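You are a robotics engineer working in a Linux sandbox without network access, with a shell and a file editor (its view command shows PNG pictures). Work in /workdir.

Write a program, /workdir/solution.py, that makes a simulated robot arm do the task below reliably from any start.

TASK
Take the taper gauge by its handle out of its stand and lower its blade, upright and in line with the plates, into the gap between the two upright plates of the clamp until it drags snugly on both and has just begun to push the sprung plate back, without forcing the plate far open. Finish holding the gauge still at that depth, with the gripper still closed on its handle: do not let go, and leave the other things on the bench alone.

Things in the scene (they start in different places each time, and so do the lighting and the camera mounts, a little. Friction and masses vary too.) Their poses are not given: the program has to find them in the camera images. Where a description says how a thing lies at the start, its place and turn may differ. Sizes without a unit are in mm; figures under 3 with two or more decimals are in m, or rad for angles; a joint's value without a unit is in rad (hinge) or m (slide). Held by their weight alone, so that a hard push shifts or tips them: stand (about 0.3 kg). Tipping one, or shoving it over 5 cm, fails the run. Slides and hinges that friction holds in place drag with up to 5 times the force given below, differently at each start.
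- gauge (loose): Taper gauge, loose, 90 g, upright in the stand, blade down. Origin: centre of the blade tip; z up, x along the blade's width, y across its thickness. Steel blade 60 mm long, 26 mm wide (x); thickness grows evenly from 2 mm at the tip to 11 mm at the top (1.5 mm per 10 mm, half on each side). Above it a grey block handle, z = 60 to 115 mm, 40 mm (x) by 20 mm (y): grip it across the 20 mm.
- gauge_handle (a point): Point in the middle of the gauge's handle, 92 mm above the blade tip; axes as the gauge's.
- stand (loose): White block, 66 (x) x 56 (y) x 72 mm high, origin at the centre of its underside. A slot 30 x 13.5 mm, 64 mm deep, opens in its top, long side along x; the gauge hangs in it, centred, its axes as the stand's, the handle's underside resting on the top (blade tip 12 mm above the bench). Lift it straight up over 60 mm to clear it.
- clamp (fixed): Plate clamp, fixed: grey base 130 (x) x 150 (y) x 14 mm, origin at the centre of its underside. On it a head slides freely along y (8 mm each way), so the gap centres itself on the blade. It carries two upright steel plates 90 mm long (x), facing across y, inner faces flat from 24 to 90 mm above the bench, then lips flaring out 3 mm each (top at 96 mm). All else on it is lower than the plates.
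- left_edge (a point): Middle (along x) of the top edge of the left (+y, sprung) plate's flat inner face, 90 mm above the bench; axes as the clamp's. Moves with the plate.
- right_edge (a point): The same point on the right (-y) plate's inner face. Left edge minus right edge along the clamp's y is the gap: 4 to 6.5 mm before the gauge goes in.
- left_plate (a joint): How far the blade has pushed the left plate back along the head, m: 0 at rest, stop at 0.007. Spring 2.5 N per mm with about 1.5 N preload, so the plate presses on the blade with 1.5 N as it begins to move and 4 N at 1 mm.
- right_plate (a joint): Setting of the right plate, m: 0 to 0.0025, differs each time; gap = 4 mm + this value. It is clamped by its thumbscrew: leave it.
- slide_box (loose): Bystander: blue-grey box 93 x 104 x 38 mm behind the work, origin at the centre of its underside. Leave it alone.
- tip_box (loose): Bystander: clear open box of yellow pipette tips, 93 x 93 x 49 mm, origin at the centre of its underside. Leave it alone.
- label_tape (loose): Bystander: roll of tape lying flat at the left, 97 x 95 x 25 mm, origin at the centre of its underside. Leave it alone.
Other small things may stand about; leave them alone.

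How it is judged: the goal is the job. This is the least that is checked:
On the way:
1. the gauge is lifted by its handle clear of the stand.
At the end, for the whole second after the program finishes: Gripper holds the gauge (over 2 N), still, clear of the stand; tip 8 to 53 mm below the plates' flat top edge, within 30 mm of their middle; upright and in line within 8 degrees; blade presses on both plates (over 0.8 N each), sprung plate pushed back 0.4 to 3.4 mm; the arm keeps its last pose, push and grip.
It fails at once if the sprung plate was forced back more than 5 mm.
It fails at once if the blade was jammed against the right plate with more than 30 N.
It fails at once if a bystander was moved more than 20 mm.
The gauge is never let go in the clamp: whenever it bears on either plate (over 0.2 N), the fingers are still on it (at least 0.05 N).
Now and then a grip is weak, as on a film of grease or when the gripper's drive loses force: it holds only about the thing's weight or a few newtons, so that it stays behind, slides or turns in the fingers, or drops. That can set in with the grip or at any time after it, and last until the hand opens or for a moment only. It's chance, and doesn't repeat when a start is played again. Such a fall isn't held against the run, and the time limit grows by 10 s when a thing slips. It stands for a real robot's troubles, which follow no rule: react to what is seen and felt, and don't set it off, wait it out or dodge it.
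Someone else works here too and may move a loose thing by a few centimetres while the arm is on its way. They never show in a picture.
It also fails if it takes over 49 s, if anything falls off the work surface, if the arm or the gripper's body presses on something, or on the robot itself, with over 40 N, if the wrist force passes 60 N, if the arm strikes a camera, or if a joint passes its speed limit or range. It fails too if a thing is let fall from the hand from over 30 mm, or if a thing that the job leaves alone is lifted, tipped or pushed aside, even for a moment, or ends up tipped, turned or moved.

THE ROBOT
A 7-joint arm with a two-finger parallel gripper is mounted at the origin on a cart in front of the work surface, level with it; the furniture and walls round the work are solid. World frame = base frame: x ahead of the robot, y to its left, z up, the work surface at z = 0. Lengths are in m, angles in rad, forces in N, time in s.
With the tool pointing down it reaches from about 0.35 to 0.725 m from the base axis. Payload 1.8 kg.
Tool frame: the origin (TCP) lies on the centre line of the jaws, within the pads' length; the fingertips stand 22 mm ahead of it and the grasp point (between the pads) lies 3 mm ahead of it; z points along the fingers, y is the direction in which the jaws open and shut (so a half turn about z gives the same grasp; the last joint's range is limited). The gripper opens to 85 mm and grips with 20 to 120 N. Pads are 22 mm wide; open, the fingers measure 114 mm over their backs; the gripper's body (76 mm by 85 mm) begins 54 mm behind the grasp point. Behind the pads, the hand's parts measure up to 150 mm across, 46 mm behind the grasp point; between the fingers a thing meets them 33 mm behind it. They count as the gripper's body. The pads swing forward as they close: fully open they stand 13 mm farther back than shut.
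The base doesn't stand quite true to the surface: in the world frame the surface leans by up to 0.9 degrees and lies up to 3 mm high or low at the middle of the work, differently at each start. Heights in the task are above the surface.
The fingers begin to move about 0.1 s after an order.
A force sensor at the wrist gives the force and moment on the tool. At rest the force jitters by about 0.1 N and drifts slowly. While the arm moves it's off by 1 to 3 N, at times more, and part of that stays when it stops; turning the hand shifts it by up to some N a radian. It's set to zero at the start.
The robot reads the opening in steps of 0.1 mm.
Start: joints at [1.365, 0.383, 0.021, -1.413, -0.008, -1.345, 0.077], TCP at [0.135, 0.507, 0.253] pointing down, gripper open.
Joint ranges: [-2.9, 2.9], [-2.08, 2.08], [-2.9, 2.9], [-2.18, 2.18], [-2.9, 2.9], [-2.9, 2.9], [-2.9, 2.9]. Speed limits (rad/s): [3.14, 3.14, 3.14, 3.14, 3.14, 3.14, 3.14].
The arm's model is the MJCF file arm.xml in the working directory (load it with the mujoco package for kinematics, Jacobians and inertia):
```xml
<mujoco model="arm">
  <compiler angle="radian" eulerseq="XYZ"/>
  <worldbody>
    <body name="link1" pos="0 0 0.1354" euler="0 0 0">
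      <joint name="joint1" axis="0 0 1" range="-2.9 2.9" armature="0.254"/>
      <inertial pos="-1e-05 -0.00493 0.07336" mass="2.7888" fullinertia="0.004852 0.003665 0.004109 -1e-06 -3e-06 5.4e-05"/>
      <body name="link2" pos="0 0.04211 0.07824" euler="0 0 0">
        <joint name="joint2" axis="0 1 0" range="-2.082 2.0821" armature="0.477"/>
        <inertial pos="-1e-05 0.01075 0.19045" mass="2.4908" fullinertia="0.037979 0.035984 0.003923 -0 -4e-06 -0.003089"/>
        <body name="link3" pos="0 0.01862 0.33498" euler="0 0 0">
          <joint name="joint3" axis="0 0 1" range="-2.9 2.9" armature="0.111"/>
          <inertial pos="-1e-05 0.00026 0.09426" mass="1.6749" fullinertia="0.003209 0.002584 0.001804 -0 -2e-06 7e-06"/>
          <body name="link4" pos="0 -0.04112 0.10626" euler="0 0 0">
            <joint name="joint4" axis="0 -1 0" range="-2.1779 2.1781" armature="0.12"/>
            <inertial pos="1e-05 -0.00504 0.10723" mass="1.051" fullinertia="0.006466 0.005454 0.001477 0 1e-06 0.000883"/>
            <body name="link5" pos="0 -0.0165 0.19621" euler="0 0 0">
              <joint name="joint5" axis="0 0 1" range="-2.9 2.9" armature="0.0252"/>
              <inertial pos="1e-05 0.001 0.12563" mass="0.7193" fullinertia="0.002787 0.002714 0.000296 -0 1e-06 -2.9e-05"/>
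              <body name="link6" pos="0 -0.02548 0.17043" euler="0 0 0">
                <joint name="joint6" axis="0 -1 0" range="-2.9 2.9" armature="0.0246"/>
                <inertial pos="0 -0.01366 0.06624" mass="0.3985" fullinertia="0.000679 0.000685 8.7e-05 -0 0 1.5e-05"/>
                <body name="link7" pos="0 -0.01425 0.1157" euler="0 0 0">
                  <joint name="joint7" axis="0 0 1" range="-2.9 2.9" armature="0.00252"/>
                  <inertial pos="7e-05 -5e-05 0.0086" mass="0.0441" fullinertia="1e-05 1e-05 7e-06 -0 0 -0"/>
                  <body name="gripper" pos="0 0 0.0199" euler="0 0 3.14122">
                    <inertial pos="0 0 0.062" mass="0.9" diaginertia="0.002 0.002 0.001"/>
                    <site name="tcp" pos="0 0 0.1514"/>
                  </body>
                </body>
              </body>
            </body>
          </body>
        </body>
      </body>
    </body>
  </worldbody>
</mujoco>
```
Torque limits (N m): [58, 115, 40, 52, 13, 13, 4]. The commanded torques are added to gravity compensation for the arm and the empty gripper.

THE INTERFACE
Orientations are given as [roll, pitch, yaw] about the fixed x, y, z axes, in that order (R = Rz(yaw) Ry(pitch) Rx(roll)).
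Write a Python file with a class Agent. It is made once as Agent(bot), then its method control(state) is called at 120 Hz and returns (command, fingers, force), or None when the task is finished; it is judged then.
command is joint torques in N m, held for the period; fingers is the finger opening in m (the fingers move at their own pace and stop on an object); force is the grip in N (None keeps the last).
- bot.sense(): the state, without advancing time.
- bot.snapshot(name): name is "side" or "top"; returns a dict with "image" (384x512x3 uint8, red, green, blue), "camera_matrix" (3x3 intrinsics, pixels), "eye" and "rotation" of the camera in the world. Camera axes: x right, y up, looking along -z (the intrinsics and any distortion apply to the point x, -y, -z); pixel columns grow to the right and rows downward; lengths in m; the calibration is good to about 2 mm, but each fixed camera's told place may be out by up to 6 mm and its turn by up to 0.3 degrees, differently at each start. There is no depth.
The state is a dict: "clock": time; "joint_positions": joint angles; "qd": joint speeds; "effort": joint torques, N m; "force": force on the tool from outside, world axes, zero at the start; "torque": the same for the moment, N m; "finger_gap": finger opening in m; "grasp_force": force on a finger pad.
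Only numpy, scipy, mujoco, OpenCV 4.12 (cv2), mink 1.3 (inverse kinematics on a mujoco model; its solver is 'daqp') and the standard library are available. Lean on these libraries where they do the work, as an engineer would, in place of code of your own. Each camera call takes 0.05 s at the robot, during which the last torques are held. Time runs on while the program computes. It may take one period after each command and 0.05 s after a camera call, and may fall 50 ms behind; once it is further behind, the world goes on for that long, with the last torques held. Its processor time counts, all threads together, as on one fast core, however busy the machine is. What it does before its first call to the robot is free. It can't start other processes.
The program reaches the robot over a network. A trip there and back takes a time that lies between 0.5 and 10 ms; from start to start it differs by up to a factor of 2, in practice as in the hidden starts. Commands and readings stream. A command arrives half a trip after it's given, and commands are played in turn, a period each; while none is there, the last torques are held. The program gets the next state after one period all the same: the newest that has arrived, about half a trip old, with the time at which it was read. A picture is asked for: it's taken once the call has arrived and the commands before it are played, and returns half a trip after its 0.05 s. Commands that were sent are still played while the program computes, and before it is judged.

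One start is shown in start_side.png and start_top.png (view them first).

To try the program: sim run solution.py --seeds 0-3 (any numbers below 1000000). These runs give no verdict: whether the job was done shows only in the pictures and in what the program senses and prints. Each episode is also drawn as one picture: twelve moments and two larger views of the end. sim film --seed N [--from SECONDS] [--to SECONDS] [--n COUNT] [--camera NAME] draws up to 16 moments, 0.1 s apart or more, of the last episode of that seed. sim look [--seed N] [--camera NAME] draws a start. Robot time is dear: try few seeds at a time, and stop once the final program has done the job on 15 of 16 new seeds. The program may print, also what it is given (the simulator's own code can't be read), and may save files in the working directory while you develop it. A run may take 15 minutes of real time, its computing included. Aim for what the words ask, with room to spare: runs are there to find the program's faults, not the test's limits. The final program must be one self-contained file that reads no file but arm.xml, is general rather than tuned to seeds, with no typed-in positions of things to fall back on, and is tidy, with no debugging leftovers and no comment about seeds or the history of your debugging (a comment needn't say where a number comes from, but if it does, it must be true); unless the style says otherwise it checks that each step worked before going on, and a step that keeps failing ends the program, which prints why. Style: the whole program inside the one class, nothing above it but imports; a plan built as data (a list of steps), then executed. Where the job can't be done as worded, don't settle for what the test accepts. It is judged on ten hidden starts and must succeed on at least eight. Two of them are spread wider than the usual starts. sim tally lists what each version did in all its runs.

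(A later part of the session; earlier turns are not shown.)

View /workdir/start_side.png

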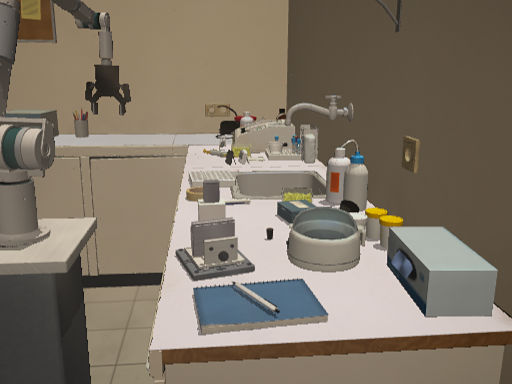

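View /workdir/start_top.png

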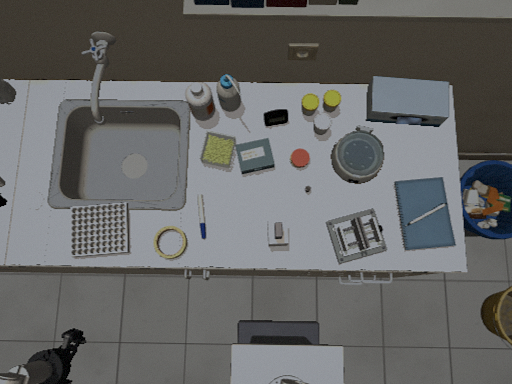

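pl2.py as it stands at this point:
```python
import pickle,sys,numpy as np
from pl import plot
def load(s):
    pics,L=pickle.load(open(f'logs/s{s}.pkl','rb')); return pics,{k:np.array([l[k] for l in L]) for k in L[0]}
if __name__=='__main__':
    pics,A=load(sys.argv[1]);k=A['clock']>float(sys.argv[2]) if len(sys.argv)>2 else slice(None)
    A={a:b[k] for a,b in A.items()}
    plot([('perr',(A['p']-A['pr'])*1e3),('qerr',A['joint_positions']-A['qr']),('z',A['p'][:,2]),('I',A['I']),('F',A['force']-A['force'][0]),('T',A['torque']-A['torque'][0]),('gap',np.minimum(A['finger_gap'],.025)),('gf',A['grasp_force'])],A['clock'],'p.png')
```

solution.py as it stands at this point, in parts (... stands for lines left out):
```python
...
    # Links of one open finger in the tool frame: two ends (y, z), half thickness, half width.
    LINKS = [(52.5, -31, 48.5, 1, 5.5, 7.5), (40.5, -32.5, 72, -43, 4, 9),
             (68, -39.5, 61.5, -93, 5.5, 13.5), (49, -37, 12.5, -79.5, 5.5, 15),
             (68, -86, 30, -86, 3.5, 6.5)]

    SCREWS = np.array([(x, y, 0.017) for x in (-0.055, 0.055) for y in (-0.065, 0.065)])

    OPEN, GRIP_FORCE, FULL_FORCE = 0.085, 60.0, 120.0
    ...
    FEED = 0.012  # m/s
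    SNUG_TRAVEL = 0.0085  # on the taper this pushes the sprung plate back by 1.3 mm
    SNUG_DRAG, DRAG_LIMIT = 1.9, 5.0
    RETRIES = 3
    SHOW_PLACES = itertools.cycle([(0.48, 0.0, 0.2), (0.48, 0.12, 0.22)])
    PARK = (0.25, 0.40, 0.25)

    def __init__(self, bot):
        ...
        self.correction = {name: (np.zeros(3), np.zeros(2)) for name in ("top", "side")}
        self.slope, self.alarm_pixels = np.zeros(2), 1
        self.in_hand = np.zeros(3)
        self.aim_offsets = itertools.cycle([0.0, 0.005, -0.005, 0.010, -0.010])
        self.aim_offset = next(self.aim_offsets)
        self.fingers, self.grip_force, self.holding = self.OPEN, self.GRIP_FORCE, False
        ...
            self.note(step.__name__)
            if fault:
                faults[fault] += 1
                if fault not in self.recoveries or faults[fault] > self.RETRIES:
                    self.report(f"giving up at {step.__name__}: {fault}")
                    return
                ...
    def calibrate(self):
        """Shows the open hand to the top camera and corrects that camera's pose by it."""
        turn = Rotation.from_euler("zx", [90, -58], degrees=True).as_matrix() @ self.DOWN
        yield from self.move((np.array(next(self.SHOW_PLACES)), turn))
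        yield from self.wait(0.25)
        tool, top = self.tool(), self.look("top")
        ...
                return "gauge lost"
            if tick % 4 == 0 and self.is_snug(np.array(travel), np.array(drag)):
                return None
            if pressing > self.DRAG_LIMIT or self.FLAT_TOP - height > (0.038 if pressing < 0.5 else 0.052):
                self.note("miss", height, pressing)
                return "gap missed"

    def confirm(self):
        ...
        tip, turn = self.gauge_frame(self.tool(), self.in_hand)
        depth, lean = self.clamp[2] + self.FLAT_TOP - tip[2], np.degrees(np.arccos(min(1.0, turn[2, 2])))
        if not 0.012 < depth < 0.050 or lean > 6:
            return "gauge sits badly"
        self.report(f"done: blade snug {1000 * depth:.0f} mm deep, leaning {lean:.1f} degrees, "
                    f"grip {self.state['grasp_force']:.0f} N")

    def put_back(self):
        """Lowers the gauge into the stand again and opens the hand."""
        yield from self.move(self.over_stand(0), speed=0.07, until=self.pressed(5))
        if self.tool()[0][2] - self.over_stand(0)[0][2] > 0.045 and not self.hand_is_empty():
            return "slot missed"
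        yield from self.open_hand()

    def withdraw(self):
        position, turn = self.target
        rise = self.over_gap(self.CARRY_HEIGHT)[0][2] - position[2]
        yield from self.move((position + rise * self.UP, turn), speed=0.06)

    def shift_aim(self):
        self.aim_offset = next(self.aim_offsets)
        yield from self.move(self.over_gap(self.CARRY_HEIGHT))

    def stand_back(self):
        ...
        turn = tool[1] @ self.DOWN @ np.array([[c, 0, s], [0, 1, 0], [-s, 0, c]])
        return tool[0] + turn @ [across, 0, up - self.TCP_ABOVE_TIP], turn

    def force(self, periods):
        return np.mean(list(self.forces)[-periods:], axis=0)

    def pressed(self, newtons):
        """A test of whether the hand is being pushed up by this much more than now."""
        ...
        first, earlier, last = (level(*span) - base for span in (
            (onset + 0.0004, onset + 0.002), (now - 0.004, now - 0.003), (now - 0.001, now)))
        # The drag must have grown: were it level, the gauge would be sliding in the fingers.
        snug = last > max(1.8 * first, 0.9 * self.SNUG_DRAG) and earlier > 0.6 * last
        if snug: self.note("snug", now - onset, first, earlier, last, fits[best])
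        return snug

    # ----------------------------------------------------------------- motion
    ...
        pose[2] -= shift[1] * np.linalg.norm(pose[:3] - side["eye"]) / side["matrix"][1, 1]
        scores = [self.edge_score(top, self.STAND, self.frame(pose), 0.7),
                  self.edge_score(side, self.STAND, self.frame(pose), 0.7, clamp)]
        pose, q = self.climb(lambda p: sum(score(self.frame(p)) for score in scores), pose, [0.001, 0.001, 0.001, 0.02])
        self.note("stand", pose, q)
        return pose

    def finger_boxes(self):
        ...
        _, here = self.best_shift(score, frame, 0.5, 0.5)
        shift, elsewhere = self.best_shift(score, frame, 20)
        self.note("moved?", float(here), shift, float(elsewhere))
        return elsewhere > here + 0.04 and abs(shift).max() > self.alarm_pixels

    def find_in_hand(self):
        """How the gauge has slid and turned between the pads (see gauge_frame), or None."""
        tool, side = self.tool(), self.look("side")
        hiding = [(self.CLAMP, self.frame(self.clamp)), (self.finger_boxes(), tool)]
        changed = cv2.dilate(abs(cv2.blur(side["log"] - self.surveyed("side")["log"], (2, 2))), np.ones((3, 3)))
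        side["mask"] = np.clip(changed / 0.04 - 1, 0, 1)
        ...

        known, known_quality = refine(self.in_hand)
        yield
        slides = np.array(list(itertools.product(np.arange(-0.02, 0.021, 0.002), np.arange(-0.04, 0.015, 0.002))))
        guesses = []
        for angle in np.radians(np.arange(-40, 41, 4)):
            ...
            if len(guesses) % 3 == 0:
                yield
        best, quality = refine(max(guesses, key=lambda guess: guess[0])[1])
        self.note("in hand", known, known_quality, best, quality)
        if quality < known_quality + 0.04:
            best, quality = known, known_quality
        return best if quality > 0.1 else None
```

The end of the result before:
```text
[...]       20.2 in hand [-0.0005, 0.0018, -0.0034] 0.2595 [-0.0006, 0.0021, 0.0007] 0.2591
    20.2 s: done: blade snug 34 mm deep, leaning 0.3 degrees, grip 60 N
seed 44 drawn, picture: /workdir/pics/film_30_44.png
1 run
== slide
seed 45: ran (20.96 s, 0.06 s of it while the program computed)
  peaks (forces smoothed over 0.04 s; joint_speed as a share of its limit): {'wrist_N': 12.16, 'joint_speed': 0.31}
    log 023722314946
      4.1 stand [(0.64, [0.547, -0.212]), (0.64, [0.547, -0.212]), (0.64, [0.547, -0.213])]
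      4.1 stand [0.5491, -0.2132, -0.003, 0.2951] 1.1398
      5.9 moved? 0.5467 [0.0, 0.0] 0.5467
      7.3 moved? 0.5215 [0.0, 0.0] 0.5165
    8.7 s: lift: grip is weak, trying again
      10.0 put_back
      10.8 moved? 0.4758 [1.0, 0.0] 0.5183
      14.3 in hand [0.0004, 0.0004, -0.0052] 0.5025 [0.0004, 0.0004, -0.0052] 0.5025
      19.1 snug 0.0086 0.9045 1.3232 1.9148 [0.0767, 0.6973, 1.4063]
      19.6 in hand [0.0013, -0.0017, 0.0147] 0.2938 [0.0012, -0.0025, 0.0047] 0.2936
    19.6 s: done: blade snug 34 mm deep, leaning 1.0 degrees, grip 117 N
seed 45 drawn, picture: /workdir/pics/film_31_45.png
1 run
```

```bash
cd /workdir; mv logs/023722314946.pkl logs/s45.pkl; python pl2.py 45 7
```

View /workdir/p.png

View /workdir/pics/film_29_43.png

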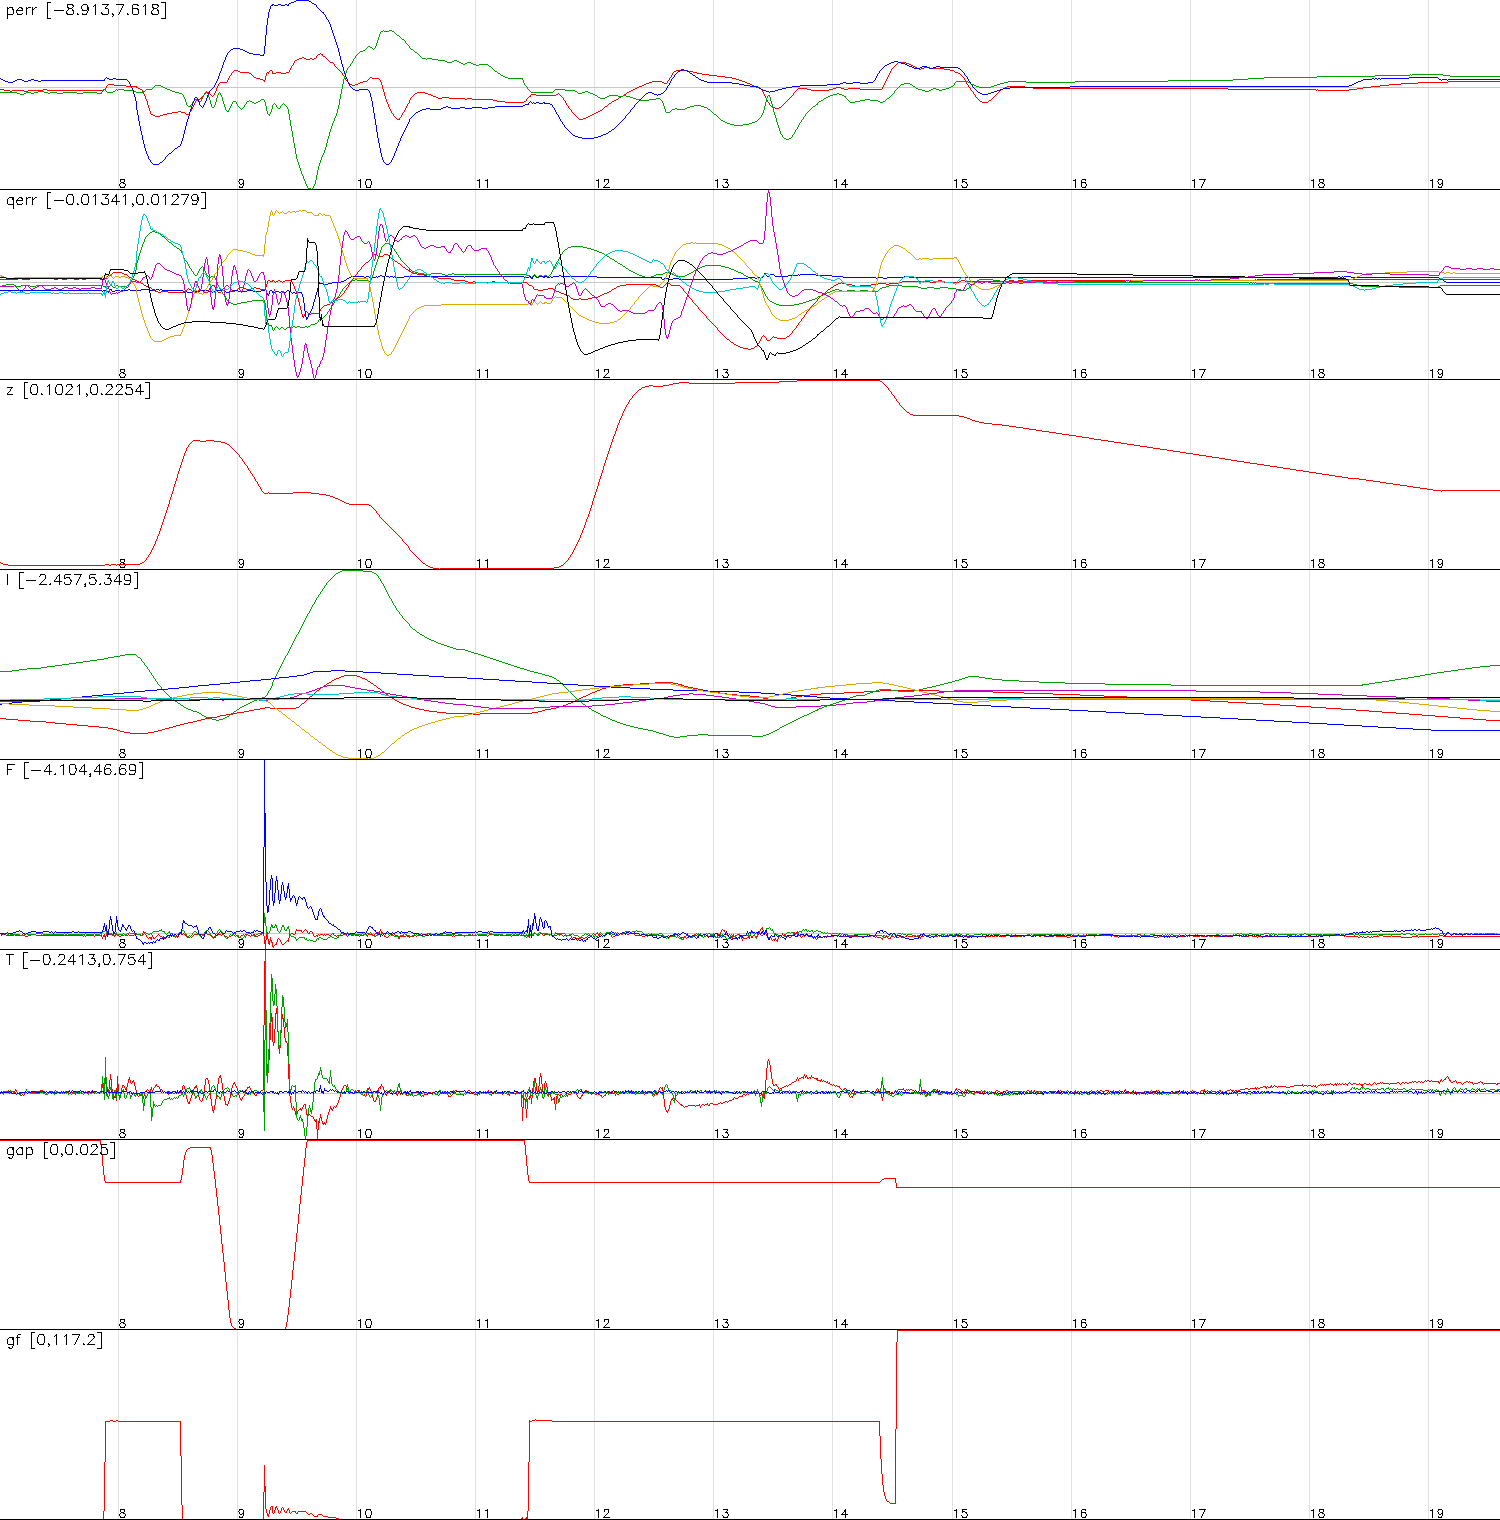

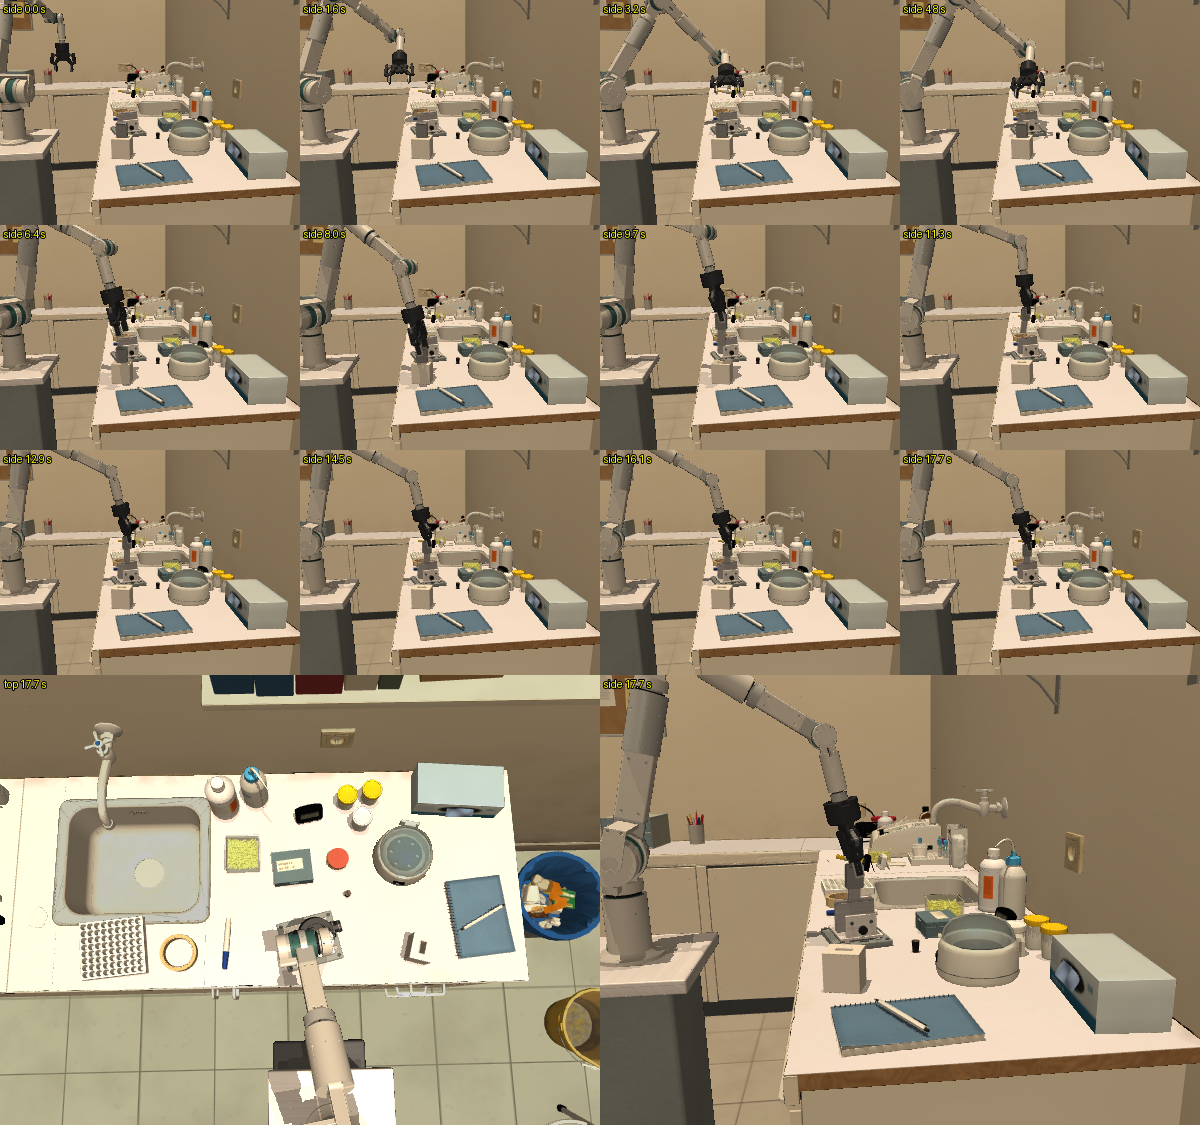

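```bash
cd /workdir; python - <<'E'
import re
s=open('solution.py').read()
def rep(a,b):
    global s
    assert s.count(a)==1,a
    s=s.replace(a,b)
rep('''        yield from self.move(self.over_stand(0), speed=0.07, until=self.pressed(5))
        if self.tool()[0][2] - self.over_stand(0)[0][2] > 0.045 and not self.hand_is_empty():
''','''        pressed = self.pressed(5)
        yield from self.move(self.over_stand(0), speed=0.05, until=lambda: pressed() or self.hand_is_empty())
        if self.hand_is_empty():
            return "gauge lost"
        if self.tool()[0][2] - self.over_stand(0)[0][2] > 0.045:
''')
rep('''            if pressing > self.DRAG_LIMIT or self.FLAT_TOP - height > (0.038 if pressing < 0.5 else 0.052):
                self.note("miss", height, pressing)
''','''            # While the blade drags, the gauge may be sliding up in the fingers: allow for that.
            deepest = 0.042 if pressing < 0.5 else 0.052 - min(self.in_hand[1], 0)
            if pressing > self.DRAG_LIMIT or self.FLAT_TOP - height > deepest:
''')
rep('''            return "gauge sits badly"
''','''            return "gauge sits badly"
        if self.state["grasp_force"] < 2:
            return "grip has failed in the clamp"
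''')
rep("faults[fault] > self.RETRIES:","faults[fault] > self.RETRIES or self.state[\"clock\"] > self.LAST_RETRY:")
rep('''                if fault not in self.recoveries or faults[fault] > self.RETRIES or self.state["clock"] > self.LAST_RETRY:''','''                exhausted = faults[fault] > self.RETRIES or self.state["clock"] > self.LAST_RETRY
                if exhausted or fault not in self.recoveries:''')
rep("    RETRIES = 3\n    SHOW_PLACES = itertools.cycle([(0.48, 0.0, 0.2), (0.48, 0.12, 0.22)])\n    PARK = (0.25, 0.40, 0.25)","    RETRIES, LAST_RETRY = 4, 44.0  # per fault; s\n    SHOW_PLACES = [(0.48, 0.0, 0.2), (0.48, 0.12, 0.22)]  # where the hand is shown to the top camera\n    PARK = (0.25, 0.40, 0.25)  # where the arm hides nothing")
rep("next(self.SHOW_PLACES)","next(self.show_places)")
rep("        self.aim_offsets =","        self.show_places = itertools.cycle(self.SHOW_PLACES)\n        self.aim_offsets =")
rep("elsewhere > here + 0.04","elsewhere > here + 0.025")
a=s.index('        hiding = [(self.CLAMP, self.frame(self.clamp)), (self.finger_boxes(), tool)]');b=s.index('        slides = np.array')
s=s[:a]+'''
        # Only edges count that are new since the survey and not covered by something nearer.
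        change = abs(cv2.blur(side["log"] - self.surveyed("side")["log"], (2, 2)))
        side["mask"] = np.clip(cv2.dilate(change, np.ones((3, 3))) / 0.04 - 1, 0, 1)
        for boxes, (position, turn) in ((self.finger_boxes(), tool), (self.CLAMP, self.frame(self.clamp)),
                                        (self.STAND[:1], self.frame(self.stand))):
            if np.linalg.norm(position - side["eye"]) < np.linalg.norm(tool[0] - side["eye"]) + 0.1:
                for box in np.reshape(boxes, (-1, 3, 2)) / 1000:
                    corners = self.project(side, np.array(list(itertools.product(*box))) @ turn.T + position)
                    cv2.fillConvexPoly(side["mask"], cv2.convexHull(np.round(corners).astype(np.int32)), 0)

        def refine(in_hand, angle_step):
            score = self.edge_score(side, self.GAUGE, self.gauge_frame(tool, in_hand), 0.7)
            return self.climb(lambda h: score(self.gauge_frame(tool, h)), in_hand, [0.001, 0.001, angle_step])

        known, known_quality = refine(self.in_hand, 0)
        yield
'''+s[b:]
rep("[1])\n        self.note(\"in hand\"","[1], 0.02)\n        self.note(\"in hand\"")
rep('''        snug = last > max(1.8 * first, 0.9 * self.SNUG_DRAG) and earlier > 0.6 * last
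        if snug: self.note("snug", now - onset, first, earlier, last, fits[best])
        return snug''','''        return last > max(1.8 * first, 0.9 * self.SNUG_DRAG) and earlier > 0.6 * last''')
rep('''        pose, q = self.climb(lambda p: sum(score(self.frame(p)) for score in scores), pose, [0.001, 0.001, 0.001, 0.02])
        self.note("stand", pose, q)
        return pose''','''        steps = [0.001, 0.001, 0.001, 0.02]
        return self.climb(lambda p: sum(score(self.frame(p)) for score in scores), pose, steps)[0]''')
s=re.sub(r'    def note\(self.*?\n\n','',s,flags=re.S,count=1)
s=re.sub(r' *self\.note\(.*\n','',s)
rep("68, -86, 30, -86, 3.5, 6.5)]\n\n    SCREWS","68, -86, 30, -86, 3.5, 6.5)]\n    # The dark screw heads at the corners of the clamp's base, m.\n    SCREWS")
rep("    def withdraw(self):\n",'    def withdraw(self):\n        """Straight up to the carrying height."""\n')
rep("    def shift_aim(self):\n",'    def shift_aim(self):\n        """Tries the next place across the gap."""\n')
rep("    def force(self, periods):\n",'    def force(self, periods):\n        """The wrist force, averaged over the last periods."""\n')
open('solution.py','w').write(s)
E
cat solution.py; awk 'length>120' solution.py
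```

```text
import itertools
from collections import Counter, deque

import cv2
import mink
import mujoco
import numpy as np
from scipy.optimize import minimize
from scipy.spatial.transform import Rotation, Slerp


class Agent:
    """Takes the taper gauge out of its stand and feels it into the clamp's gap.

    A frame is a pair (position, rotation matrix). A pose on the bench is (x, y, z, yaw).
    Steps are generators that yield once per control period and return None when they
    have worked, or else the reason why not.
    """

    DT = 1 / 120
    DOWN = np.diag([1.0, -1.0, -1.0])
    UP = np.array([0.0, 0.0, 1.0])

    # Joint servo.
    DRY_FRICTION = 0.9 * np.array([1.35, 4.85, 1.0, 2.69, 0.47, 0.45, 0.1])
    VISCOUS_FRICTION = 0.9 * np.array([1.5, 1.5, 0.8, 0.8, 0.78, 0.9, 0.3])
    WRIST_STIFFNESS = np.array([0, 0, 0, 0, 5, 5, 3.0])
    WRIST_DAMPING = np.array([0, 0, 0, 0, 0.5, 0.5, 0.03])
    LINK_SPEED_SHARE = np.array([0.5, 0.5, 0.5, 0.5, 0, 0, 0])
    INTEGRAL_RATE = np.array([2, 2, 2, 2, 5, 4, 4.0])
    TORQUE_LIMIT = np.array([58, 115, 40, 52, 13, 13, 4.0])

    # Shapes as boxes (x0, x1, y0, y1, z0, z1), mm.
    CLAMP = [(-64.5, 64.5, -74.5, 74.5, 0, 14), (-47.5, 47.5, -56, 56, 14, 24), (-45, 45, -7.5, 7, 24, 96),
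             (-34, 34, -54, -47, 24, 68), (-34, 34, 47, 54, 24, 68)]
    STAND = [(-33, 33, -28, 28, 0, 72), (-19.5, 19.5, -9.5, 9.5, 72, 126.5)]
    GAUGE = [(-13, 13, -1, 1, 0, 60), (-19.5, 19.5, -9.5, 9.5, 60, 114.5)]
    # Links of one open finger in the tool frame: two ends (y, z), half thickness, half width.
    LINKS = [(52.5, -31, 48.5, 1, 5.5, 7.5), (40.5, -32.5, 72, -43, 4, 9),
             (68, -39.5, 61.5, -93, 5.5, 13.5), (49, -37, 12.5, -79.5, 5.5, 15),
             (68, -86, 30, -86, 3.5, 6.5)]
    # The dark screw heads at the corners of the clamp's base, m.
    SCREWS = np.array([(x, y, 0.017) for x in (-0.055, 0.055) for y in (-0.065, 0.065)])

    OPEN, GRIP_FORCE, FULL_FORCE = 0.085, 60.0, 120.0
    HANDLE_THICKNESS = 0.020
    TIP_IN_STAND = 0.012
    TCP_ABOVE_TIP = 0.095
    FLAT_TOP, LIP_TOP = 0.090, 0.096
    GAP_MIDDLE = -0.0006  # half the right plate's mean setting
    CARRY_HEIGHT = 0.130  # of the blade's tip
    FEED = 0.012  # m/s
    SNUG_TRAVEL = 0.0085  # on the taper this pushes the sprung plate back by 1.3 mm
    SNUG_DRAG, DRAG_LIMIT = 1.9, 5.0
    RETRIES, LAST_RETRY = 4, 44.0  # per fault; s
    SHOW_PLACES = [(0.48, 0.0, 0.2), (0.48, 0.12, 0.22)]  # where the hand is shown to the top camera
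    PARK = (0.25, 0.40, 0.25)  # where the arm hides nothing

    def __init__(self, bot):
        self.bot = bot
        self.model = mujoco.MjModel.from_xml_path("arm.xml")
        self.data = mujoco.MjData(self.model)
        self.ik = mink.Configuration(self.model)
        self.tool_task = mink.FrameTask("tcp", "site", 1.0, 0.5)
        self.elbow_task = mink.PostureTask(self.model, cost=[0, 0, 0.01, 0, 0, 0, 0])
        self.limits = [mink.ConfigurationLimit(self.model)]

        measure = [self.carry, self.inspect, self.insert, self.confirm]
        take = [self.grip, self.lift] + measure
        fetch = [self.locate_stand, self.hover, self.straddle] + take
        look_again = [self.stand_back, self.survey]
        self.plan = [self.survey, self.calibrate, self.locate_clamp] + fetch
        # Fault: the plan that replaces what was left of the current one.
        self.recoveries = {
            "hand not seen": self.plan[1:],
            "clamp not found": look_again + [self.locate_clamp] + fetch,
            "gauge not found": look_again + fetch,
            "stand has moved": look_again + fetch,
            "way down blocked": look_again + fetch,
            "handle missed": look_again + fetch,
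            "gauge lost": look_again + fetch,
            "grip is weak": [self.put_back, self.straddle] + take,
            "slot missed": [self.withdraw] + measure,
            "gauge not seen in the hand": [self.withdraw] + measure[1:],
            "gap missed": [self.withdraw, self.shift_aim] + measure[1:],
            "gauge sits badly": [self.withdraw] + measure[1:],
        }

        self.shots, self.clamp, self.stand = {}, None, None
        self.correction = {name: (np.zeros(3), np.zeros(2)) for name in ("top", "side")}
        self.slope, self.alarm_pixels = np.zeros(2), 1
        self.in_hand = np.zeros(3)
        self.show_places = itertools.cycle(self.SHOW_PLACES)
        self.aim_offsets = itertools.cycle([0.0, 0.005, -0.005, 0.010, -0.010])
        self.aim_offset = next(self.aim_offsets)
        self.fingers, self.grip_force, self.holding = self.OPEN, self.GRIP_FORCE, False

        self.state = self.previous = bot.sense()
        self.forces = deque([self.state["force"]], maxlen=24)
        self.q_ref = np.array(self.state["joint_positions"])
        self.q_last, self.v_last, self.integral = self.q_ref.copy(), np.zeros(7), np.zeros(7)
        self.ik.update(self.q_ref)
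        self.target = self.tool()
        self.runner = self.execute()

    def control(self, state):
        self.previous, self.state = self.state, state
        self.forces.append(state["force"])
        try:
            next(self.runner)
        except StopIteration:
            return None
        if self.holding and self.grip_is_weak():
            self.grip_force = self.FULL_FORCE
        return self.servo(), self.fingers, self.grip_force

    def execute(self):
        steps, faults = deque(self.plan), Counter()
        while steps:
            step = steps.popleft()
            fault = yield from step()
            if fault:
                faults[fault] += 1
                exhausted = faults[fault] > self.RETRIES or self.state["clock"] > self.LAST_RETRY
                if exhausted or fault not in self.recoveries:
                    self.report(f"giving up at {step.__name__}: {fault}")
                    return
                self.report(f"{step.__name__}: {fault}, trying again")
                steps = deque(self.recoveries[fault])

    def report(self, text):
        print(f"{self.state['clock']:.1f} s: {text}")

    # ------------------------------------------------------------------ steps

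    def survey(self):
        """Pictures of the bench with the arm out of the way."""
        yield from self.wait(0.1)
        self.shots = {name: self.bot.snapshot(name) for name in ("top", "side")}

    def calibrate(self):
        """Shows the open hand to the top camera and corrects that camera's pose by it."""
        turn = Rotation.from_euler("zx", [90, -58], degrees=True).as_matrix() @ self.DOWN
        yield from self.move((np.array(next(self.show_places)), turn))
        yield from self.wait(0.25)
        tool, top = self.tool(), self.look("top")
        shift, match = self.find_hand(top, tool)
        if match < 0.8:
            return "hand not seen"
        self.correct("top", top, shift, tool[0])

    def locate_clamp(self):
        self.clamp = yield from self.find_clamp(self.surveyed("top"), self.surveyed("side"))
        if self.clamp is None:
            return "clamp not found"

    def locate_stand(self):
        stand = yield from self.find_stand(self.surveyed("top"), self.surveyed("side"))
        if stand is None:
            return "gauge not found"
        # A second look that finds it where it was shows that the side camera's alarm was false.
        unmoved = self.stand is not None and np.linalg.norm(stand[:2] - self.stand[:2]) < 0.004
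        self.stand, self.alarm_pixels = stand, 4 if unmoved else 1
        # The bench's lean, from the two heights; discounted, because they are noisy.
        span = stand[:3] - self.clamp[:3]
        self.slope = np.clip(span[2] * span[:2] / (span[:2] @ span[:2] + 0.2 ** 2), -0.015, 0.015)

    def hover(self):
        yield from self.move(self.over_stand(0.065))
        yield from self.wait(0.1)
        if self.stand_has_moved():
            return "stand has moved"

    def straddle(self):
        """Lowers the open fingers to either side of the handle."""
        yield from self.wait(0.1)
        if (yield from self.move(self.over_stand(0), speed=0.06, until=self.pressed(6))):
            return "way down blocked"
        yield from self.wait(0.1)
        if self.stand_has_moved():
            return "stand has moved"

    def grip(self):
        self.fingers, self.in_hand = 0.0, np.zeros(3)
        for _ in self.wait(1.2):
            yield
            if self.state["grasp_force"] > 0.8 * self.grip_force:
                break
        yield from self.wait(0.15)
        if abs(self.state["finger_gap"] - self.HANDLE_THICKNESS) > 0.002:
            return "handle missed"
        if self.grip_is_weak():
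            return "grip is weak"
        self.holding = True

    def lift(self):
        """Straight up, so far that a gauge still between the pads must be clear of the stand."""
        yield from self.move(self.over_stand(self.CARRY_HEIGHT - self.TIP_IN_STAND), until=self.grip_is_weak)
        if self.hand_is_empty():
            return "gauge lost"
        if self.grip_is_weak():
            return "grip is weak"

    def carry(self):
        yield from self.move(self.over_gap(self.CARRY_HEIGHT), until=self.hand_is_empty)
        if self.hand_is_empty():
            return "gauge lost"

    def inspect(self):
        """Measures how the gauge sits in the fingers, so that the hand can make up for it."""
        yield from self.wait(0.1)
        in_hand = yield from self.find_in_hand()
        if self.hand_is_empty():
            return "gauge lost"
        if in_hand is None:
            return "gauge not seen in the hand"
        self.in_hand = in_hand

    def insert(self):
        """Lowers the blade until the drag shows that the sprung plate has begun to give."""
        height = self.LIP_TOP + 0.010
        yield from self.move(self.over_gap(height), until=self.hand_is_empty)
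        yield from self.settle()
        rest, travel, drag = self.force(24), [], []
        for tick in itertools.count():
            height -= self.FEED * self.DT * min(1, tick / 20)
            self.aim(self.over_gap(height))
            yield
            travel.append(-self.tool()[0][2])
            drag.append(self.state["force"][2] - rest[2])
            pressing = self.force(12)[2] - rest[2]
            if self.hand_is_empty():
                return "gauge lost"
            if tick % 4 == 0 and self.is_snug(np.array(travel), np.array(drag)):
                return None
            # While the blade drags, the gauge may be sliding up in the fingers: allow for that.
            deepest = 0.042 if pressing < 0.5 else 0.052 - min(self.in_hand[1], 0)
            if pressing > self.DRAG_LIMIT or self.FLAT_TOP - height > deepest:
                return "gap missed"

    def confirm(self):
        """Checks in the side picture that the gauge stands upright and deep enough in the gap."""
        yield from self.wait(0.4)
        in_hand = yield from self.find_in_hand()
        if self.hand_is_empty():
            return "gauge lost"
        if in_hand is not None:
            self.in_hand = in_hand
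        tip, turn = self.gauge_frame(self.tool(), self.in_hand)
        depth, lean = self.clamp[2] + self.FLAT_TOP - tip[2], np.degrees(np.arccos(min(1.0, turn[2, 2])))
        if not 0.012 < depth < 0.050 or lean > 6:
            return "gauge sits badly"
        if self.state["grasp_force"] < 2:
            return "grip has failed in the clamp"
        self.report(f"done: blade snug {1000 * depth:.0f} mm deep, leaning {lean:.1f} degrees, "
                    f"grip {self.state['grasp_force']:.0f} N")

    def put_back(self):
        """Lowers the gauge into the stand again and opens the hand."""
        pressed = self.pressed(5)
        yield from self.move(self.over_stand(0), speed=0.05, until=lambda: pressed() or self.hand_is_empty())
        if self.hand_is_empty():
            return "gauge lost"
        if self.tool()[0][2] - self.over_stand(0)[0][2] > 0.045:
            return "slot missed"
        yield from self.open_hand()

    def withdraw(self):
        """Straight up to the carrying height."""
        position, turn = self.target
        rise = self.over_gap(self.CARRY_HEIGHT)[0][2] - position[2]
        yield from self.move((position + rise * self.UP, turn), speed=0.06)

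    def shift_aim(self):
        """Tries the next place across the gap."""
        self.aim_offset = next(self.aim_offsets)
        yield from self.move(self.over_gap(self.CARRY_HEIGHT))

    def stand_back(self):
        """Opens the hand and takes the arm out of the cameras' way."""
        yield from self.open_hand()
        position, turn = self.target
        yield from self.move((np.r_[position[:2], max(position[2], 0.2)], turn))
        yield from self.move((np.array(self.PARK), self.DOWN), speed=0.3)

    # -------------------------------------------------------- places and feel

    def over_stand(self, rise):
        """The tool frame that grips the gauge in the stand, raised by so much."""
        position, turn = self.frame(self.stand)
        return position + self.UP * (self.TIP_IN_STAND + self.TCP_ABOVE_TIP + rise), turn @ self.DOWN

    def over_gap(self, height):
        """The tool frame that holds the blade upright, in line with the gap, its tip at this height."""
        position, turn = self.frame(self.clamp)
        tip = position + turn @ [0, self.GAP_MIDDLE + self.aim_offset, height]
        tip[:2] -= self.slope * self.LIP_TOP
        offset, twist = self.gauge_frame((np.zeros(3), np.eye(3)), self.in_hand)
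        return tip - turn @ twist.T @ offset, turn @ twist.T

    def gauge_frame(self, tool, in_hand):
        """The gauge's frame when it has slid (along its width, upwards) and turned between the pads."""
        across, up, angle = in_hand
        c, s = np.cos(angle), np.sin(angle)
        turn = tool[1] @ self.DOWN @ np.array([[c, 0, s], [0, 1, 0], [-s, 0, c]])
        return tool[0] + turn @ [across, 0, up - self.TCP_ABOVE_TIP], turn

    def force(self, periods):
        """The wrist force, averaged over the last periods."""
        return np.mean(list(self.forces)[-periods:], axis=0)

    def pressed(self, newtons):
        """A test of whether the hand is being pushed up by this much more than now."""
        rest = self.force(12)[2]
        return lambda: self.force(4)[2] - rest > newtons

    def hand_is_empty(self):
        return self.state["finger_gap"] < self.HANDLE_THICKNESS - 0.005

    def grip_is_weak(self):
        return self.state["grasp_force"] < 0.5 * self.GRIP_FORCE

    def is_snug(self, travel, drag):
        """Whether the blade has gone far enough past the point where it met both plates.

        There the drag steps up by the spring's preload, and it then grows evenly with the spring.
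        """
        def level(start, stop):
            return drag[(travel >= start) & (travel <= stop)].mean()

        now = travel[-1]
        if now - travel[0] < 0.004 + self.SNUG_TRAVEL or drag[-10:].mean() < self.SNUG_DRAG:
< truncated lines 333-438 >
...pose[3])
        return np.array(pose[:3]), np.array([[c, -s, 0], [s, c, 0], [0, 0, 1]])

    def look(self, name):
        return self.view(name, self.bot.snapshot(name))

    def surveyed(self, name):
        return self.view(name, self.shots[name])

    def view(self, name, shot):
        """A picture prepared for measuring, with the corrected camera."""
        grey = cv2.cvtColor(shot["image"].astype(np.float32), cv2.COLOR_RGB2GRAY)
        axes = Rotation.from_euler("xyz", shot["rotation"]).as_matrix() * [1, -1, -1]
        offset, shift = self.correction[name]
        matrix = np.array(shot["camera_matrix"], float)
        matrix[:2, 2] += shift
        return {"grey": grey, "log": np.log(grey + 20), "eye": shot["eye"] + offset,
                "axes": axes, "matrix": matrix, "mask": 1.0, "gradient": {}}

    @staticmethod
    def project(view, points):
        rays = (points - view["eye"]) @ (view["axes"] @ view["matrix"].T)
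        return rays[..., :2] / rays[..., 2:]

    def correct(self, name, view, shift, point):
        """Takes up a pixel shift seen at a point, half in the camera's place, half in its aim."""
        depth = (point - view["eye"]) @ view["axes"][:, 2]
        offset = -view["axes"][:, :2] @ (shift / 2) * depth / view["matrix"][0, 0]
        self.correction[name] = (self.correction[name][0] + offset, self.correction[name][1] + shift / 2)

    def find_hand(self, view, tool):
        """Pixel shift of the open hand's black silhouette from where it should be, and the match."""
        size, scale, margin = 100, 4, 32
        corner = self.project(view, tool[0] - 0.065 * tool[1][:, 2]).astype(int) - size // 2
        grey = view["grey"][corner[1]:corner[1] + size, corner[0]:corner[0] + size]
        black, bench = np.percentile(grey, [10, 85])
        core, near = (grey < black + 0.17 * (bench - black)).astype(np.uint8), np.ones((3, 3))
        behind = cv2.dilate(grey, near)
        rim = cv2.dilate(core, near) * np.clip((behind - grey) / np.maximum(behind - black, 1), 0, 1)
        seen = cv2.resize(np.maximum(core, rim).astype(np.float32), None, fx=scale, fy=scale)

        def cylinder(radius, *ends):
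            return [(radius * np.cos(a), radius * np.sin(a), z) for a in np.arange(16) * np.pi / 8 for z in ends]

        solids = [cylinder(37.5, -151, -91.5),
                  [(x, side * y, z) for x in (-12, 12) for side in (-1, 1)
                   for y, z in ((18, -53), (40, -81.5), (37.5, -91.5))]]
        for (y0, z0, y1, z1, thick, wide), side in itertools.product(self.LINKS, (-1, 1)):
            dy, dz = np.array([z0 - z1, y1 - y0]) * thick / np.hypot(y1 - y0, z1 - z0)
            solids.append([(x, side * (y + k * dy), z + k * dz) for x in (-wide, wide)
                           for y, z in ((y0, z0), (y1, z1)) for k in (-1, 1)])
        wrist = cylinder(17, -151, -220)
        drawn = np.zeros(seen.shape, np.float32)
        for solid in solids + [wrist]:
            pixels = self.project(view, np.array(solid) / 1000 @ tool[1].T + tool[0])
            hull = cv2.convexHull(np.round(16 * ((pixels - corner + 0.5) * scale - 0.5)).astype(np.int32))
            cv2.fillConvexPoly(drawn, hull, float(solid is not wrist), shift=4)
        template = cv2.blur(drawn, (5, 5))[margin:-margin, margin:-margin]
        _, match, _, place = cv2.minMaxLoc(cv2.matchTemplate(seen, template, cv2.TM_CCOEFF_NORMED))
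        return (np.array(place) - margin) / scale, match

    def dark_rectangles(self, view, height, size, count, step):
        """The best poses, within the arm's reach, of a dark level rectangle at a given height."""
        cell, half, centre = 0.003, 130, np.array([0.55, 0.0, 0.0])
        span = np.arange(-half, half + 1) * cell
        grid = np.dstack(np.meshgrid(span, span, [0.0], indexing="ij"))
        pixels = self.project(view, grid + centre + height * self.UP).astype(np.float32)
        flat = cv2.remap(view["log"], pixels, None, cv2.INTER_LINEAR)
        nx, ny = (round(side / 2 / cell) for side in size)
        found = []
        for degrees in range(-90, 90, step):
            turned = cv2.warpAffine(flat, cv2.getRotationMatrix2D((half, half), degrees, 1), flat.shape,
                                    flags=cv2.INTER_LINEAR | cv2.WARP_INVERSE_MAP)
            gx, gy = cv2.Sobel(turned, -1, 0, 1, scale=1 / 8), cv2.Sobel(turned, -1, 1, 0, scale=1 / 8)
            power = gx * gx + gy * gy + 0.03 ** 2
            ex = cv2.blur(gx * abs(gx) / power, (2 * ny - 1, 3))
            ey = cv2.blur(gy * abs(gy) / power, (3, 2 * nx - 1))
            sides = np.array([np.roll(ex, -nx, 0), -np.roll(ex, nx, 0), np.roll(ey, -ny, 1), -np.roll(ey, ny, 1)])
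            score = sides.mean(0) + sides.min(0)
            turn = self.frame([0, 0, 0, np.radians(degrees)])[1]
            for i, j in np.argwhere((score > 0.3) & (score == cv2.dilate(score, np.ones((9, 9))))):
                x, y, _ = turn @ grid[i, j] + centre
                if x > 0.33 and np.hypot(x, y) < 0.75:
                    found.append((score[i, j], x, y, np.radians(degrees)))
            yield
        poses = []
        for _, x, y, yaw in sorted(found, reverse=True):
            if len(poses) < count and all(np.hypot(x - p[0], y - p[1]) > 0.012 or abs(np.sin(yaw - p[3])) > 0.5
                                          for p in poses):
                poses.append(np.array([x, y, 0.0, yaw]))
        return poses

    def edge_score(self, view, boxes, frame, blur, hidden_by=(), outline=False):
        """Returns a function that rates, 0 to 1, how well a shape's visible edges lie on the picture's.

        The function takes a frame near the given one and, optionally, an array of pixel shifts to try.
        With `outline`, only the silhouette of a dark convex shape counts.
        """
        points, along = [], []
        for box, axis in itertools.product(np.reshape(boxes, (-1, 3, 2)) / 1000, range(3)):
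            count = int((box[axis, 1] - box[axis, 0]) / 0.004)
            if count >= 3:
                lines = list(box)
                lines[axis] = np.linspace(*box[axis], count + 1)[1:-1]
                points += itertools.product(*lines)
                along += [np.eye(3)[axis]] * (4 * count - 4)
        points, along = np.array(points), np.array(along)
        world = points @ frame[1].T + frame[0]
        visible = np.ones(len(points), bool)
        for solids, (position, turn) in [(boxes, frame), *hidden_by]:
            start, ray = (world - position) @ turn, (view["eye"] - world) @ turn
            faces = (np.reshape(solids, (-1, 3, 2)) + [0.02, -0.02]) / 1000
            hits = (faces - start[:, None, :, None]) / ray[:, None, :, None]
            enter, leave = hits.min(3).max(2), hits.max(3).min(2)
            visible &= ~((enter < leave) & (outline | (leave > 0))).any(1)
        if not visible.any():
            return lambda frame, shifts=0.0: np.zeros(np.shape(shifts)[:-1])
        points, world = points[visible], world[visible]
        places = self.project(view, world)
        tangent = self.project(view, world + 0.001 * along[visible] @ frame[1].T) - places
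        length = np.linalg.norm(tangent, axis=1)
        normal, weight = tangent[:, ::-1] * [1, -1] / length[:, None], length / length.sum()
        normal[((places - places.mean(0)) * normal).sum(1) < 0] *= -1

        if blur not in view["gradient"]:
            smooth = cv2.GaussianBlur(view["log"], (0, 0), blur)
            view["gradient"][blur] = np.dstack([cv2.Scharr(smooth, -1, *order) * view["mask"] / 32
                                                for order in ((1, 0), (0, 1))])

        def score(frame, shifts=(0.0, 0.0)):
            pixels = self.project(view, points @ frame[1].T + frame[0]) + np.reshape(shifts, (-1, 1, 2))
            g = cv2.remap(view["gradient"][blur], pixels.astype(np.float32), None, cv2.INTER_CUBIC)
            across = g[..., 0] * normal[:, 0] + g[..., 1] * normal[:, 1]
            strength = across * (abs(across) if outline else across)
            return np.squeeze(strength / (g[..., 0] ** 2 + g[..., 1] ** 2 + (0.07 / blur) ** 2) @ weight)

        return score

    @staticmethod
    def climb(score, start, steps):
        """Local maximum of a score; parameters whose step is zero are kept."""
        basis = np.diag(steps)[np.flatnonzero(steps)]
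        simplex = np.vstack([np.zeros(len(basis)), np.eye(len(basis))])
        best = minimize(lambda u: -score(start + u @ basis), simplex[0], method="Nelder-Mead",
                        options={"initial_simplex": simplex, "maxfev": 120, "xatol": 0.05, "fatol": 1e-3})
        return start + best.x @ basis, -best.fun

    @staticmethod
    def best_shift(score, frame, reach, step=1.0):
        shifts = np.array(list(itertools.product(np.arange(-reach, reach + step / 2, step), repeat=2)))
        scores = score(frame, shifts)
        return shifts[scores.argmax()], scores.max()

    def find_clamp(self, top, side):
        """The clamp's pose, or None. Also lines the side camera up with the top one."""
        spots = cv2.GaussianBlur(top["log"], (0, 0), 1.6) - cv2.GaussianBlur(top["log"], (0, 0), 0.7)

        def screws(frame):
            pixels = self.project(top, self.SCREWS @ frame[1].T + frame[0]).astype(np.float32)
            return np.tanh(cv2.remap(spots, pixels[None], None, cv2.INTER_CUBIC) / 0.25).mean()

        fits = []
        for pose in (yield from self.dark_rectangles(top, 0.014, (0.13, 0.15), 5, 4)):
            for blur, share in ((1.2, 0.0), (0.7, 0.6)):
                base = self.edge_score(top, self.CLAMP[:1], self.frame(pose), blur, outline=True)
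                pose, above = self.climb(lambda p: base(self.frame(p)) + share * screws(self.frame(p)),
                                         pose, [0.002, 0.002, 0, 0.03])
                yield
            frame = self.frame(pose)
            score = self.edge_score(side, self.CLAMP, frame, 0.7)
            shift, _ = self.best_shift(score, frame, 9)
            shift, beside = self.climb(lambda s: score(frame, s), shift, [0.5, 0.5])
            fits.append((above + 0.5 * beside, pose, shift))
            yield
        quality, pose, shift = max(fits, key=lambda fit: fit[0], default=(0, None, None))
        if quality < 0.75:
            return None
        self.correct("side", side, shift, pose[:3])
        return pose

    def find_stand(self, top, side):
        """The pose of the stand with the gauge in it, or None."""
        clamp, fits = [(self.CLAMP, self.frame(self.clamp))], []
        # Seen from above the handle shows its top alone, or its sides too.
        guesses = yield from self.dark_rectangles(top, 0.12, (0.042, 0.022), 16, 10)
        guesses += yield from self.dark_rectangles(top, 0.10, (0.048, 0.030), 10, 10)
        for pose in guesses:
            if np.linalg.norm(pose[:2] - self.clamp[:2]) < 0.085:
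                continue
            for blur in (1.2, 0.7):
                score = self.edge_score(top, self.STAND, self.frame(pose), blur)
                pose, above = self.climb(lambda p: score(self.frame(p)), pose, [0.002, 0.002, 0, 0.04])
                yield
            frame = self.frame(pose)
            handle = self.edge_score(top, self.STAND[1:], frame, 0.7, outline=True)(frame)
            shift, beside = self.best_shift(self.edge_score(side, self.STAND, frame, 0.7, clamp), frame, 4)
            fits.append((np.cbrt(above * beside * handle), pose, shift))
        quality, pose, shift = max(fits, key=lambda fit: fit[0], default=(0, None, None))
        if quality < 0.38:
            return None
        pose[2] -= shift[1] * np.linalg.norm(pose[:3] - side["eye"]) / side["matrix"][1, 1]
        scores = [self.edge_score(top, self.STAND, self.frame(pose), 0.7),
                  self.edge_score(side, self.STAND, self.frame(pose), 0.7, clamp)]
        steps = [0.001, 0.001, 0.001, 0.02]
        return self.climb(lambda p: sum(score(self.frame(p)) for score in scores), pose, steps)[0]

    def finger_boxes(self):
        """The hand as it is now, in the tool frame."""
        half = 500 * self.state["finger_gap"]
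        tip = 23 - 13 * (half / 42.5) ** 2
        return [(-12, 12, half, half + 13, tip - 39, tip), (-12, 12, -half - 13, -half, tip - 39, tip),
                (-19, 19, -half - 32, half + 32, -150, tip - 45)]

    def stand_has_moved(self):
        """Whether the side camera sees the stand elsewhere than where it was found."""
        frame = self.frame(self.stand)
        hiding = [(self.CLAMP, self.frame(self.clamp)), (self.finger_boxes(), self.tool())]
        score = self.edge_score(self.look("side"), self.STAND, frame, 0.7, hiding)
        _, here = self.best_shift(score, frame, 0.5, 0.5)
        shift, elsewhere = self.best_shift(score, frame, 20)
        return elsewhere > here + 0.025 and abs(shift).max() > self.alarm_pixels

    def find_in_hand(self):
        """How the gauge has slid and turned between the pads (see gauge_frame), or None."""
        tool, side = self.tool(), self.look("side")

        # Only edges count that are new since the survey and not covered by something nearer.
        change = abs(cv2.blur(side["log"] - self.surveyed("side")["log"], (2, 2)))
        side["mask"] = np.clip(cv2.dilate(change, np.ones((3, 3))) / 0.04 - 1, 0, 1)
        for boxes, (position, turn) in ((self.finger_boxes(), tool), (self.CLAMP, self.frame(self.clamp)),
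                                        (self.STAND[:1], self.frame(self.stand))):
            if np.linalg.norm(position - side["eye"]) < np.linalg.norm(tool[0] - side["eye"]) + 0.1:
                for box in np.reshape(boxes, (-1, 3, 2)) / 1000:
                    corners = self.project(side, np.array(list(itertools.product(*box))) @ turn.T + position)
                    cv2.fillConvexPoly(side["mask"], cv2.convexHull(np.round(corners).astype(np.int32)), 0)

        def refine(in_hand, angle_step):
            score = self.edge_score(side, self.GAUGE, self.gauge_frame(tool, in_hand), 0.7)
            return self.climb(lambda h: score(self.gauge_frame(tool, h)), in_hand, [0.001, 0.001, angle_step])

        known, known_quality = refine(self.in_hand, 0)
        yield
        slides = np.array(list(itertools.product(np.arange(-0.02, 0.021, 0.002), np.arange(-0.04, 0.015, 0.002))))
        guesses = []
        for angle in np.radians(np.arange(-40, 41, 4)):
            frame = self.gauge_frame(tool, [0, 0, angle])
            shifts = self.project(side, frame[0] + slides @ frame[1].T[::2]) - self.project(side, frame[0])
            scores = self.edge_score(side, self.GAUGE, frame, 0.7)(frame, shifts)
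            guesses.append((scores.max(), np.r_[slides[scores.argmax()], angle]))
            if len(guesses) % 3 == 0:
                yield
        best, quality = refine(max(guesses, key=lambda guess: guess[0])[1], 0.02)
        if quality < known_quality + 0.04:
            best, quality = known, known_quality
        return best if quality > 0.1 else None
```

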